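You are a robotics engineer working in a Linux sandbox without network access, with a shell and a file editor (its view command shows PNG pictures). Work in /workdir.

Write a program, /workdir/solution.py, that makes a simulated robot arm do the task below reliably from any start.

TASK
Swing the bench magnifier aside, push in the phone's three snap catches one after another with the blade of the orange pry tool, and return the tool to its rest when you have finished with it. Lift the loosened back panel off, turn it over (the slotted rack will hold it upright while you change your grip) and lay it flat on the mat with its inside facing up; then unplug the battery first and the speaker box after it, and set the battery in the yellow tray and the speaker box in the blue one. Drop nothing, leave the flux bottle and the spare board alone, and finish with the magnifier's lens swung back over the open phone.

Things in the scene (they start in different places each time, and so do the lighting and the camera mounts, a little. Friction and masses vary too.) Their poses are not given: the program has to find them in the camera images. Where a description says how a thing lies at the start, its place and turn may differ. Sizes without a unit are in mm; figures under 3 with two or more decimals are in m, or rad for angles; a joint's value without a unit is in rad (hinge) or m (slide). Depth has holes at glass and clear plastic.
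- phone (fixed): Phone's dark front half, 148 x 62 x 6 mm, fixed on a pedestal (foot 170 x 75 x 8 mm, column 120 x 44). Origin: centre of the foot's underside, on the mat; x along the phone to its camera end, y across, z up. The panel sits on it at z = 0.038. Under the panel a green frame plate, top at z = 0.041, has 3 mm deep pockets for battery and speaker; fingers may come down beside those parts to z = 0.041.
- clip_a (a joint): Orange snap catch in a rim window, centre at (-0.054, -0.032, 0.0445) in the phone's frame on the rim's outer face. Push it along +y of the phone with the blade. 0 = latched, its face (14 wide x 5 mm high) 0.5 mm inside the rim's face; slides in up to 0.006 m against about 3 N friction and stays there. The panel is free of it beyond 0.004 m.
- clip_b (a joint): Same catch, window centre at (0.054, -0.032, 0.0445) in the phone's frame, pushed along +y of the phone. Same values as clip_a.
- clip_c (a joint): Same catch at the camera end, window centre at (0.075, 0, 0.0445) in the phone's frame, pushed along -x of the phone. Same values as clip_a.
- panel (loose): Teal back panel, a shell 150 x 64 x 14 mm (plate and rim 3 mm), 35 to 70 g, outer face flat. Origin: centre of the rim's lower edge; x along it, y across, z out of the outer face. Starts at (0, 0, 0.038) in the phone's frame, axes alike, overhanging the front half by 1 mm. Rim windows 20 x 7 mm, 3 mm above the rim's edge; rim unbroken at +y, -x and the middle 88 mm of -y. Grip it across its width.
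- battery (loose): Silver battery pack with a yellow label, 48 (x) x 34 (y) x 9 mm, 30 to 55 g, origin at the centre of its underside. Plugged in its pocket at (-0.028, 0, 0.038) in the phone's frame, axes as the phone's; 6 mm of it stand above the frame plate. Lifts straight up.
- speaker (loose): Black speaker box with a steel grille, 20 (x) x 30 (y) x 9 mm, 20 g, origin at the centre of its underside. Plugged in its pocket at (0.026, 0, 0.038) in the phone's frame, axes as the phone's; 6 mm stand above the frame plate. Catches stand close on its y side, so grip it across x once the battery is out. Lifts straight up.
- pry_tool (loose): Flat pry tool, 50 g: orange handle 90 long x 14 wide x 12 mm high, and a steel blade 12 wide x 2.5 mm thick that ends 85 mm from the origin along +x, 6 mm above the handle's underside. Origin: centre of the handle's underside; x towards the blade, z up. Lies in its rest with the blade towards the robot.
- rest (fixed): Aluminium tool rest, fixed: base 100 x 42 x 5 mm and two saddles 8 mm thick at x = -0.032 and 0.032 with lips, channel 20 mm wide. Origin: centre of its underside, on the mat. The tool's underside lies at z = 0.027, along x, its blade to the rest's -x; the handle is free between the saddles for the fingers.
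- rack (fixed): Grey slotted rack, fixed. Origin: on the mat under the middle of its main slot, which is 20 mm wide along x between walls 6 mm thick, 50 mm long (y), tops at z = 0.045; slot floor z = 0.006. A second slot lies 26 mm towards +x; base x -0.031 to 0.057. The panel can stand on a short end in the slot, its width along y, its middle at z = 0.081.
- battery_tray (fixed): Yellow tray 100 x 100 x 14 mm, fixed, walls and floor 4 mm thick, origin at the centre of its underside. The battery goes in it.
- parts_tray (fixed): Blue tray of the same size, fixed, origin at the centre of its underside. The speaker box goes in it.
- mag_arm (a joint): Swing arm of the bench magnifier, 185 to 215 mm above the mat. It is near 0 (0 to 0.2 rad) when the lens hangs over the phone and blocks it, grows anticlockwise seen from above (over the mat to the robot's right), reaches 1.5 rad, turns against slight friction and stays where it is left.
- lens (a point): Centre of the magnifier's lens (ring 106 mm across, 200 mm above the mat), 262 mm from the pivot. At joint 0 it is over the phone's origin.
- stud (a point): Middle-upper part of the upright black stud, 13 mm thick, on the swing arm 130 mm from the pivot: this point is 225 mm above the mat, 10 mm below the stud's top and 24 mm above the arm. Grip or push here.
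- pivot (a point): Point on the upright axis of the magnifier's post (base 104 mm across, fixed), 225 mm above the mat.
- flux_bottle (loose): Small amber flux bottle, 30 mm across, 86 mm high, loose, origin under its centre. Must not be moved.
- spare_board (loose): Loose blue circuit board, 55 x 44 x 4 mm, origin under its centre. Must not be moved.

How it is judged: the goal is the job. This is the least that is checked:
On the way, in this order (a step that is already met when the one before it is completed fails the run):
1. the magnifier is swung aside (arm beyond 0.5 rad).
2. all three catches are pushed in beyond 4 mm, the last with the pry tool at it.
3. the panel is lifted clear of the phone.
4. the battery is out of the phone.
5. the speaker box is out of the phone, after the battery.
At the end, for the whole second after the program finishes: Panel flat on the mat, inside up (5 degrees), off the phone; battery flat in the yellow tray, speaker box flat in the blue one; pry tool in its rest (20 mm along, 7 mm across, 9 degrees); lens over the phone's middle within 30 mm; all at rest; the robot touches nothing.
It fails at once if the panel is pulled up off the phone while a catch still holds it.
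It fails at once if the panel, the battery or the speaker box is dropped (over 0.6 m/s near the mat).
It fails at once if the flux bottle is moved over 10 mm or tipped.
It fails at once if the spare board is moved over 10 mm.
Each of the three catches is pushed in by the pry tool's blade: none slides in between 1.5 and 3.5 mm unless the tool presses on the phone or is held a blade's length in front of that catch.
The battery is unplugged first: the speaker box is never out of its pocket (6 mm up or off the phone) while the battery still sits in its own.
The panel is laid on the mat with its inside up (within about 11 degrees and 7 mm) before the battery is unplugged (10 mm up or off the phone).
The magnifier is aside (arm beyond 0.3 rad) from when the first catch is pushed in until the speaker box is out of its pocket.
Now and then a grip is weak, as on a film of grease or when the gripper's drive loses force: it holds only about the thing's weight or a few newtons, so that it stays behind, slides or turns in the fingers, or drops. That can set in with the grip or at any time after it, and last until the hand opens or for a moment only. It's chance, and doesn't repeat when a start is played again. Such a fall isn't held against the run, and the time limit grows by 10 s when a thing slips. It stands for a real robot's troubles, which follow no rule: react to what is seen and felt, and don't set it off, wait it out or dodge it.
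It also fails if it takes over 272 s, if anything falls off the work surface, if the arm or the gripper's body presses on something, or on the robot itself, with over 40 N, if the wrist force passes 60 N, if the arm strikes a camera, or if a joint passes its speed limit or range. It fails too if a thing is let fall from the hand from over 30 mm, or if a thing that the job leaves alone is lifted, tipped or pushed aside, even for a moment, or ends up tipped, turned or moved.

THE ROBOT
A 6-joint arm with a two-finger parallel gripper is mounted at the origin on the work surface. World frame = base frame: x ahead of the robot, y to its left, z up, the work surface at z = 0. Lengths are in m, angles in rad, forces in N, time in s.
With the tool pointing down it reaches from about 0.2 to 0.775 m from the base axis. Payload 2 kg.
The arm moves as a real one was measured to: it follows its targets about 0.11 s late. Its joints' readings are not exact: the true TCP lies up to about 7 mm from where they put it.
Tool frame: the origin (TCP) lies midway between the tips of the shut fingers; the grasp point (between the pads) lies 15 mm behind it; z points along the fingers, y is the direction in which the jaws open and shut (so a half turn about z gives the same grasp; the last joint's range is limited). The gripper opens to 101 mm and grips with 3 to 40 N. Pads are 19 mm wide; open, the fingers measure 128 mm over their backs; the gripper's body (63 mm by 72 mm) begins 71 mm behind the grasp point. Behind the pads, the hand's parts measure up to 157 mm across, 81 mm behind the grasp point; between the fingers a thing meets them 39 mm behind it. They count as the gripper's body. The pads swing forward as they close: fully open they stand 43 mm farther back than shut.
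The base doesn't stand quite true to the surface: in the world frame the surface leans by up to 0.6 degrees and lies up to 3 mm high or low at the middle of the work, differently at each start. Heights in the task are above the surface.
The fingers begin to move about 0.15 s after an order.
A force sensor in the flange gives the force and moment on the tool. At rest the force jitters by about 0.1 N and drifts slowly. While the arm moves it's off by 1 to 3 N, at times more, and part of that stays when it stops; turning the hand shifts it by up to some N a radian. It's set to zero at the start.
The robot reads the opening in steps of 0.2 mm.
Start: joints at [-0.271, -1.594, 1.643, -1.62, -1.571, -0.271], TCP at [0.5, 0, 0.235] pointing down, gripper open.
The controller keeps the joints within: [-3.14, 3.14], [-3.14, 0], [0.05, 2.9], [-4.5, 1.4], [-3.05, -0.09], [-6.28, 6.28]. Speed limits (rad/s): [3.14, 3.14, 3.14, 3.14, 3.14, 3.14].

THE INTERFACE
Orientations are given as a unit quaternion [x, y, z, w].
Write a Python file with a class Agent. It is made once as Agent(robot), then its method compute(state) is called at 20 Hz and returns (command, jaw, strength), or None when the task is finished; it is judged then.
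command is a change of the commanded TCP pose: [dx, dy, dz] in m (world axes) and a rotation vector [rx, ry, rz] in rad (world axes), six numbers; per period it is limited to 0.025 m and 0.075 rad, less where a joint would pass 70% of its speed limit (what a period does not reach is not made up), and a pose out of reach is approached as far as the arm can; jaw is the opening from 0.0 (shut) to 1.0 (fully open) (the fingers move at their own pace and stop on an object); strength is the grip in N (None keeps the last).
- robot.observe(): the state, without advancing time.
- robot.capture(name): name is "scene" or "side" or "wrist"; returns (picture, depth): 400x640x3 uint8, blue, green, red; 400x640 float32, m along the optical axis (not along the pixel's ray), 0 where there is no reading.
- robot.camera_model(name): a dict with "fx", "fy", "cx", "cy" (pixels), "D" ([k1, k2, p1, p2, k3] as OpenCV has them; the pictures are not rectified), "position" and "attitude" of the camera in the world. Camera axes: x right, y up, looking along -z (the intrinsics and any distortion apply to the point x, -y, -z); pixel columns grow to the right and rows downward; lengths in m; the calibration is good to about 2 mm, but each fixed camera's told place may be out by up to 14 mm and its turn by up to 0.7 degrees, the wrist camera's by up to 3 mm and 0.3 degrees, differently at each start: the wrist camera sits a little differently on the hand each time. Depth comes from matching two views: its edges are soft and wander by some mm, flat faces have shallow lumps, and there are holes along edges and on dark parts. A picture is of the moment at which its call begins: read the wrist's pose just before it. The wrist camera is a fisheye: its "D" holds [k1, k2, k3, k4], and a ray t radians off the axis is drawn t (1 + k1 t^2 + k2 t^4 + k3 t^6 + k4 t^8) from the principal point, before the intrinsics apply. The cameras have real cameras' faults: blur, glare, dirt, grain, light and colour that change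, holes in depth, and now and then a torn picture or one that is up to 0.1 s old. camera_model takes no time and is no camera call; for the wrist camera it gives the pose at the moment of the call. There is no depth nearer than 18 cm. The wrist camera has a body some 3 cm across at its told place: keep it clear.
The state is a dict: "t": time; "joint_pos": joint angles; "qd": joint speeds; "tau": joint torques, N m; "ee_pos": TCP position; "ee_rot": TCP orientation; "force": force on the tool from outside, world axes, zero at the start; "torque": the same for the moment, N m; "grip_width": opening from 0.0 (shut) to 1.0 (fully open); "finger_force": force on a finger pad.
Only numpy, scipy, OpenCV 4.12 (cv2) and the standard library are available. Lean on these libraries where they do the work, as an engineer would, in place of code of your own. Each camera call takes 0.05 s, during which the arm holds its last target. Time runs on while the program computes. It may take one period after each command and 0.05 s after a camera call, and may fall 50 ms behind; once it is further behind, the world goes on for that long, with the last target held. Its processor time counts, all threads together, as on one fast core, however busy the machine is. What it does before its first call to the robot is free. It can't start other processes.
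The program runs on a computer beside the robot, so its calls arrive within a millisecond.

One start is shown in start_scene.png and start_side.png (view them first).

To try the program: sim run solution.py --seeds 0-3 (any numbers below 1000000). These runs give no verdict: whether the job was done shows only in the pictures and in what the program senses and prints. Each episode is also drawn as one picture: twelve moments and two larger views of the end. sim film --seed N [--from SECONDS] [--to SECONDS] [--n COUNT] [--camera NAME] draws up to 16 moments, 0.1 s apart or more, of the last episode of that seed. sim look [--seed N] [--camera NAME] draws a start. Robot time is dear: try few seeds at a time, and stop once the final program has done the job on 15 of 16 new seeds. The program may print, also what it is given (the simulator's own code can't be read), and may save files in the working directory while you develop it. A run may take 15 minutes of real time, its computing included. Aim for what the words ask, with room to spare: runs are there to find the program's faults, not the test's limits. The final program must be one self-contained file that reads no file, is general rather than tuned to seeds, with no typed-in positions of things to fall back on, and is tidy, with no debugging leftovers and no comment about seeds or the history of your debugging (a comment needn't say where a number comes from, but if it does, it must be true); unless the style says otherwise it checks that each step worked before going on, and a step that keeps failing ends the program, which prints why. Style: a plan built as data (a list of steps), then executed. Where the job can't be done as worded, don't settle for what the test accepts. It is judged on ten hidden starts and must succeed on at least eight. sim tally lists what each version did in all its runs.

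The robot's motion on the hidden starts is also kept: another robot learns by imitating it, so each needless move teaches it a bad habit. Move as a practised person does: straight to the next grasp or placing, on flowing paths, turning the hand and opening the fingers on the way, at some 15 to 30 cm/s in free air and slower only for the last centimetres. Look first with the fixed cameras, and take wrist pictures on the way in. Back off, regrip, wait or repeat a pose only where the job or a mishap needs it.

View /workdir/start_scene.png

View /workdir/start_side.png

```bash
cd /workdir; ls -la; sim --help; sim run --help; sim look --help; sim film --help; nproc; python3 -c "import cv2,scipy,sys;print(sys.version,cv2.__version__,scipy.__version__)"; python3 -c "import matplotlib"
```

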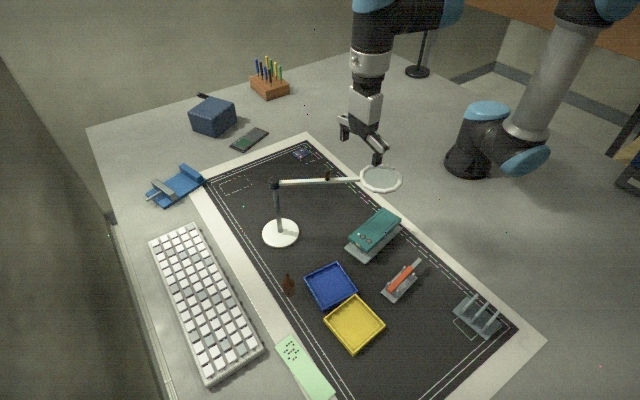

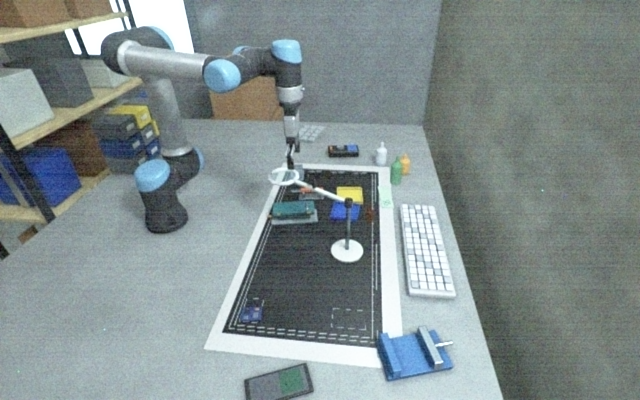

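```text
total 836
drwxr-xr-x  3 agent agent   4096 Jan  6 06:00 .
drwxr-xr-x 23 root  root    4096 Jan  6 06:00 ..
drwxr-xr-x  2 agent agent   4096 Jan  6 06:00 pics
-rw-r--r--  1 agent agent 433750 Jan  1  1970 start_scene.png
-rw-r--r--  1 agent agent 408434 Jan  1  1970 start_side.png
usage: sim [-h] {run,look,film,tally} ...

positional arguments:
  {run,look,film,tally}

options:
  -h, --help            show this help message and exit
usage: sim run [-h] [--seeds SEEDS] [--film] program

positional arguments:
  program

options:
  -h, --help     show this help message and exit
  --seeds SEEDS
  --film
usage: sim look [-h] [--seed SEED] [--camera CAMERA]

options:
  -h, --help       show this help message and exit
  --seed SEED
  --camera CAMERA
usage: sim film [-h] [--seed SEED] [--from START] [--to STOP] [--n N]
                [--camera CAMERA]

options:
  -h, --help       show this help message and exit
  --seed SEED
  --from START
  --to STOP
  --n N
  --camera CAMERA
4
3.13.15 (main, Aug  5 2026, 12:25:43) [GCC 15.3.0] 4.12.0 1.16.1
Traceback (most recent call last):
  File "<string>", line 1, in <module>
    import matplotlib
ModuleNotFoundError: No module named 'matplotlib'
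```

```bash
cd /workdir; sim look --seed 1 --camera wrist; sim look --seed 1; sim look --seed 2;  sim tally; ls pics
```

```text
picture: /workdir/pics/look_1.png
picture: /workdir/pics/look_2.png
picture: /workdir/pics/look_3.png
no runs yet
look_1.png
look_2.png
look_3.png
```

View /workdir/pics/look_1.png

View /workdir/pics/look_2.png

View /workdir/pics/look_3.png

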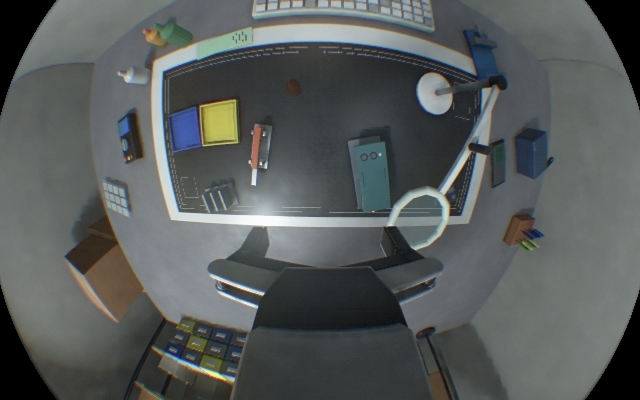

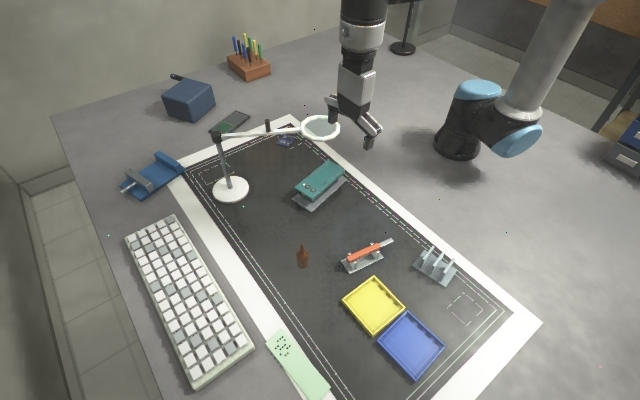

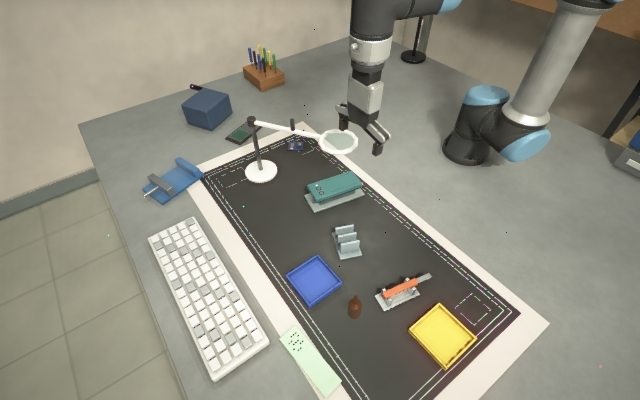

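```bash
cd /workdir; mkdir -p dev data; cat > dev/grab.py <<'E'
import numpy as np, pickle, time, os
class Agent:
    def __init__(s, robot):
        s.r=robot
    def compute(s, st):
        d={'state':st}
        for n in ['scene','side','wrist']:
            d[n]=[]
            for k in range(3):
                m=s.r.camera_model(n); im,de=s.r.capture(n); d[n].append((m,im,de))
        i=len([f for f in os.listdir('/workdir/data') if f.startswith('start')])
        pickle.dump(d,open('/workdir/data/start_%d_%d.pkl'%(time.time()*1000,os.getpid()),'wb'))
        print(st); print([d[n][0][0] for n in ['scene','side','wrist']])
        return None
E
time sim run dev/grab.py --seeds 0-1; ls data pics
```

```text
seed 0: ran (1.75 s)
  peaks (forces smoothed over 0.04 s; joint_speed as a share of its limit): {'wrist_N': 0.02, 'joint_speed': 0.0}
  printed:
    {'t': 0.0, 'joint_pos': array([-0.271308, -1.593912,  1.643424, -1.6203  , -1.5708  , -0.271332]), 'qd': array([ 3.35198315e-04, -2.40747567e-04, -8.22005932e-04, -5.18751883e-04,
           -6.90794946e-04,  7.88436587e-05]), 'tau': array([-1.14703929e-01, -2.10830196e+01, -2.25355846e+01, -2.45009784e+00,
           -1.59960841e-02,  1.28758577e-02]), 'ee_pos': array([4.99984350e-01, 7.32669929e-06, 2.34987851e-01]), 'ee_rot': array([ 1.00000000e+00,  1.20000076e-05, -4.50330762e-06,  6.53611310e-07]), 'force': array([0., 0., 0.]), 'torque': array([-3.43765761e-05, -4.83689408e-04,  2.92588753e-04]), 'finger_force': 0.0, 'grip_width': 0.9997222222222222}
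    [{'fx': 339.01, 'fy': 338.1, 'cx': 316.53, 'cy': 192.51, 'D': array([ 0.057, -0.05 ,  0.   ,  0.   ,  0.   ]), 'position': array([0.90820885, 0.4396463 , 0.78253458]), 'attitude': array([0.11474294, 0.33665594, 0.89207416, 0.27874815])}, {'fx': 352.43333333333334, 'fy': 352.43333333333334, 'cx': 319.5, 'cy': 199.5, 'D': array([-0.05,  0.06,  0.  ,  0.  ,  0.  ]), 'position': array([ 0.72638704, -0.96720166,  0.78025957]), 'attitude': array([0.47261571, 0.03259936, 0.06437382, 0.87830956])}, {'fx': 179.71999999999997, 'fy': 179.71999999999997, 'cx': 319.76666666666665, 'cy': 199.10666666666668, 'D': array([ 0.07221, -0.02775,  0.00276, -0.00039]), 'position': array([0.58954319, 0.00718255, 0.40874112]), 'attitude': array([-0.14134578,  0.14131123, -0.69277425,  0.69290428])}]
seed 1: ran (1.75 s)
  peaks (forces smoothed over 0.04 s; joint_speed as a share of its limit): {'wrist_N': 0.03, 'joint_speed': 0.0}
  printed:
    {'t': 0.0, 'joint_pos': array([-0.271296, -1.593888,  1.6434  , -1.620312, -1.5708  , -0.271296]), 'qd': array([-4.08467765e-04, -6.42749922e-05, -1.15352408e-03,  7.67536272e-04,
            2.70802718e-04,  9.92069416e-04]), 'tau': array([ -0.03660639, -20.86426132, -22.53430675,  -2.45585146,
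             0.0333301 ,   0.02993191]), 'ee_pos': array([4.99998030e-01, 9.52139423e-06, 2.34989287e-01]), 'ee_rot': array([ 1.00000000e+00, -3.37365254e-12,  1.27725449e-06,  2.26160095e-06]), 'force': array([0., 0., 0.]), 'torque': array([0.00560624, 0.00373727, 0.00211249]), 'finger_force': 0.0, 'grip_width': 0.9997222222222222}
    [{'fx': 339.01, 'fy': 338.1, 'cx': 316.53, 'cy': 192.51, 'D': array([ 0.057, -0.05 ,  0.   ,  0.   ,  0.   ]), 'position': array([0.92036061, 0.42531637, 0.72820198]), 'attitude': array([0.12039128, 0.34122989, 0.88483699, 0.29348187])}, {'fx': 352.43333333333334, 'fy': 352.43333333333334, 'cx': 319.5, 'cy': 199.5, 'D': array([-0.05,  0.06,  0.  ,  0.  ,  0.  ]), 'position': array([ 0.7326514 , -0.94890915,  0.79745211]), 'attitude': array([0.46158269, 0.04343271, 0.0456075 , 0.88485873])}, {'fx': 179.71999999999997, 'fy': 179.71999999999997, 'cx': 319.76666666666665, 'cy': 199.10666666666668, 'D': array([ 0.07221, -0.02775,  0.00276, -0.00039]), 'position': array([0.58954351, 0.00718146, 0.40874404]), 'attitude': array([-0.1413457 ,  0.14131115, -0.69277431,  0.69290425])}]
2 run
data:
start_1799215280557_1071.pkl
start_1799215282587_1069.pkl

pics:
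look_1.png
look_2.png
look_3.png

real	0m13.817s
user	0m0.042s
sys	0m0.004s
```

```bash
cd /workdir; rm data/*; cat > dev/grab.py <<'E'
import numpy as np, pickle, time, os
class Agent:
    def __init__(s, robot):
        s.r=robot
    def compute(s, st):
        d={'state':st}
        for n in ['scene','side','wrist']:
            d[n]=[]
            for k in range(2):
                m=s.r.camera_model(n); im,de=s.r.capture(n); d[n].append((m,im,de))
        f='/workdir/data/tmp_%d_%d.pkl'%(time.time()*1000,os.getpid())
        pickle.dump(d,open(f,'wb'))
        print('FILE',f)
        return None
E
cat > dev/ren.py <<'E'
import sys,re,os
seed=None
for l in sys.stdin:
    sys.stdout.write(l)
    m=re.match(r'seed (\d+)',l)
    if m: seed=m.group(1)
    m=re.search(r'FILE (\S+)',l)
    if m: os.rename(m.group(1),'/workdir/data/%s_%s.pkl'%(sys.argv[1],seed))
E
time sim run dev/grab.py --seeds 0-23 | python3 dev/ren.py start | tail -5; ls data pics
cat > dev/mont.py <<'E'
import pickle,numpy as np,cv2
for cam in ['wrist','scene']:
  for g in range(2):
    ims=[pickle.load(open(f'data/start_{i}.pkl','rb'))[cam][0][1] for i in range(12*g,12*g+12)]
    if cam=='wrist': ims=[cv2.resize(i[10:280,104:536],(640,400)) for i in ims]
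    cv2.imwrite(f'pics/m_{cam}{g}.png',np.vstack([np.hstack(ims[i*3:i*3+3]) for i in range(4)]))
E
python3 dev/mont.py
```

```text
seed 23: ran (1.6 s)
  peaks (forces smoothed over 0.04 s; joint_speed as a share of its limit): {'wrist_N': 0.02, 'joint_speed': 0.0}
  printed:
    FILE /workdir/data/tmp_1799215368671_8394.pkl
24 run
data:
start_0.pkl
start_1.pkl
start_10.pkl
start_11.pkl
start_12.pkl
start_13.pkl
start_14.pkl
start_15.pkl
start_16.pkl
start_17.pkl
start_18.pkl
start_19.pkl
start_2.pkl
start_20.pkl
start_21.pkl
start_22.pkl
start_23.pkl
start_3.pkl
start_4.pkl
start_5.pkl
start_6.pkl
start_7.pkl
start_8.pkl
start_9.pkl

pics:
look_1.png
look_2.png
look_3.png

real	1m13.932s
user	0m0.084s
sys	0m0.026s
```

View /workdir/pics/m_wrist0.png

View /workdir/pics/m_wrist1.png

View /workdir/pics/m_scene0.png

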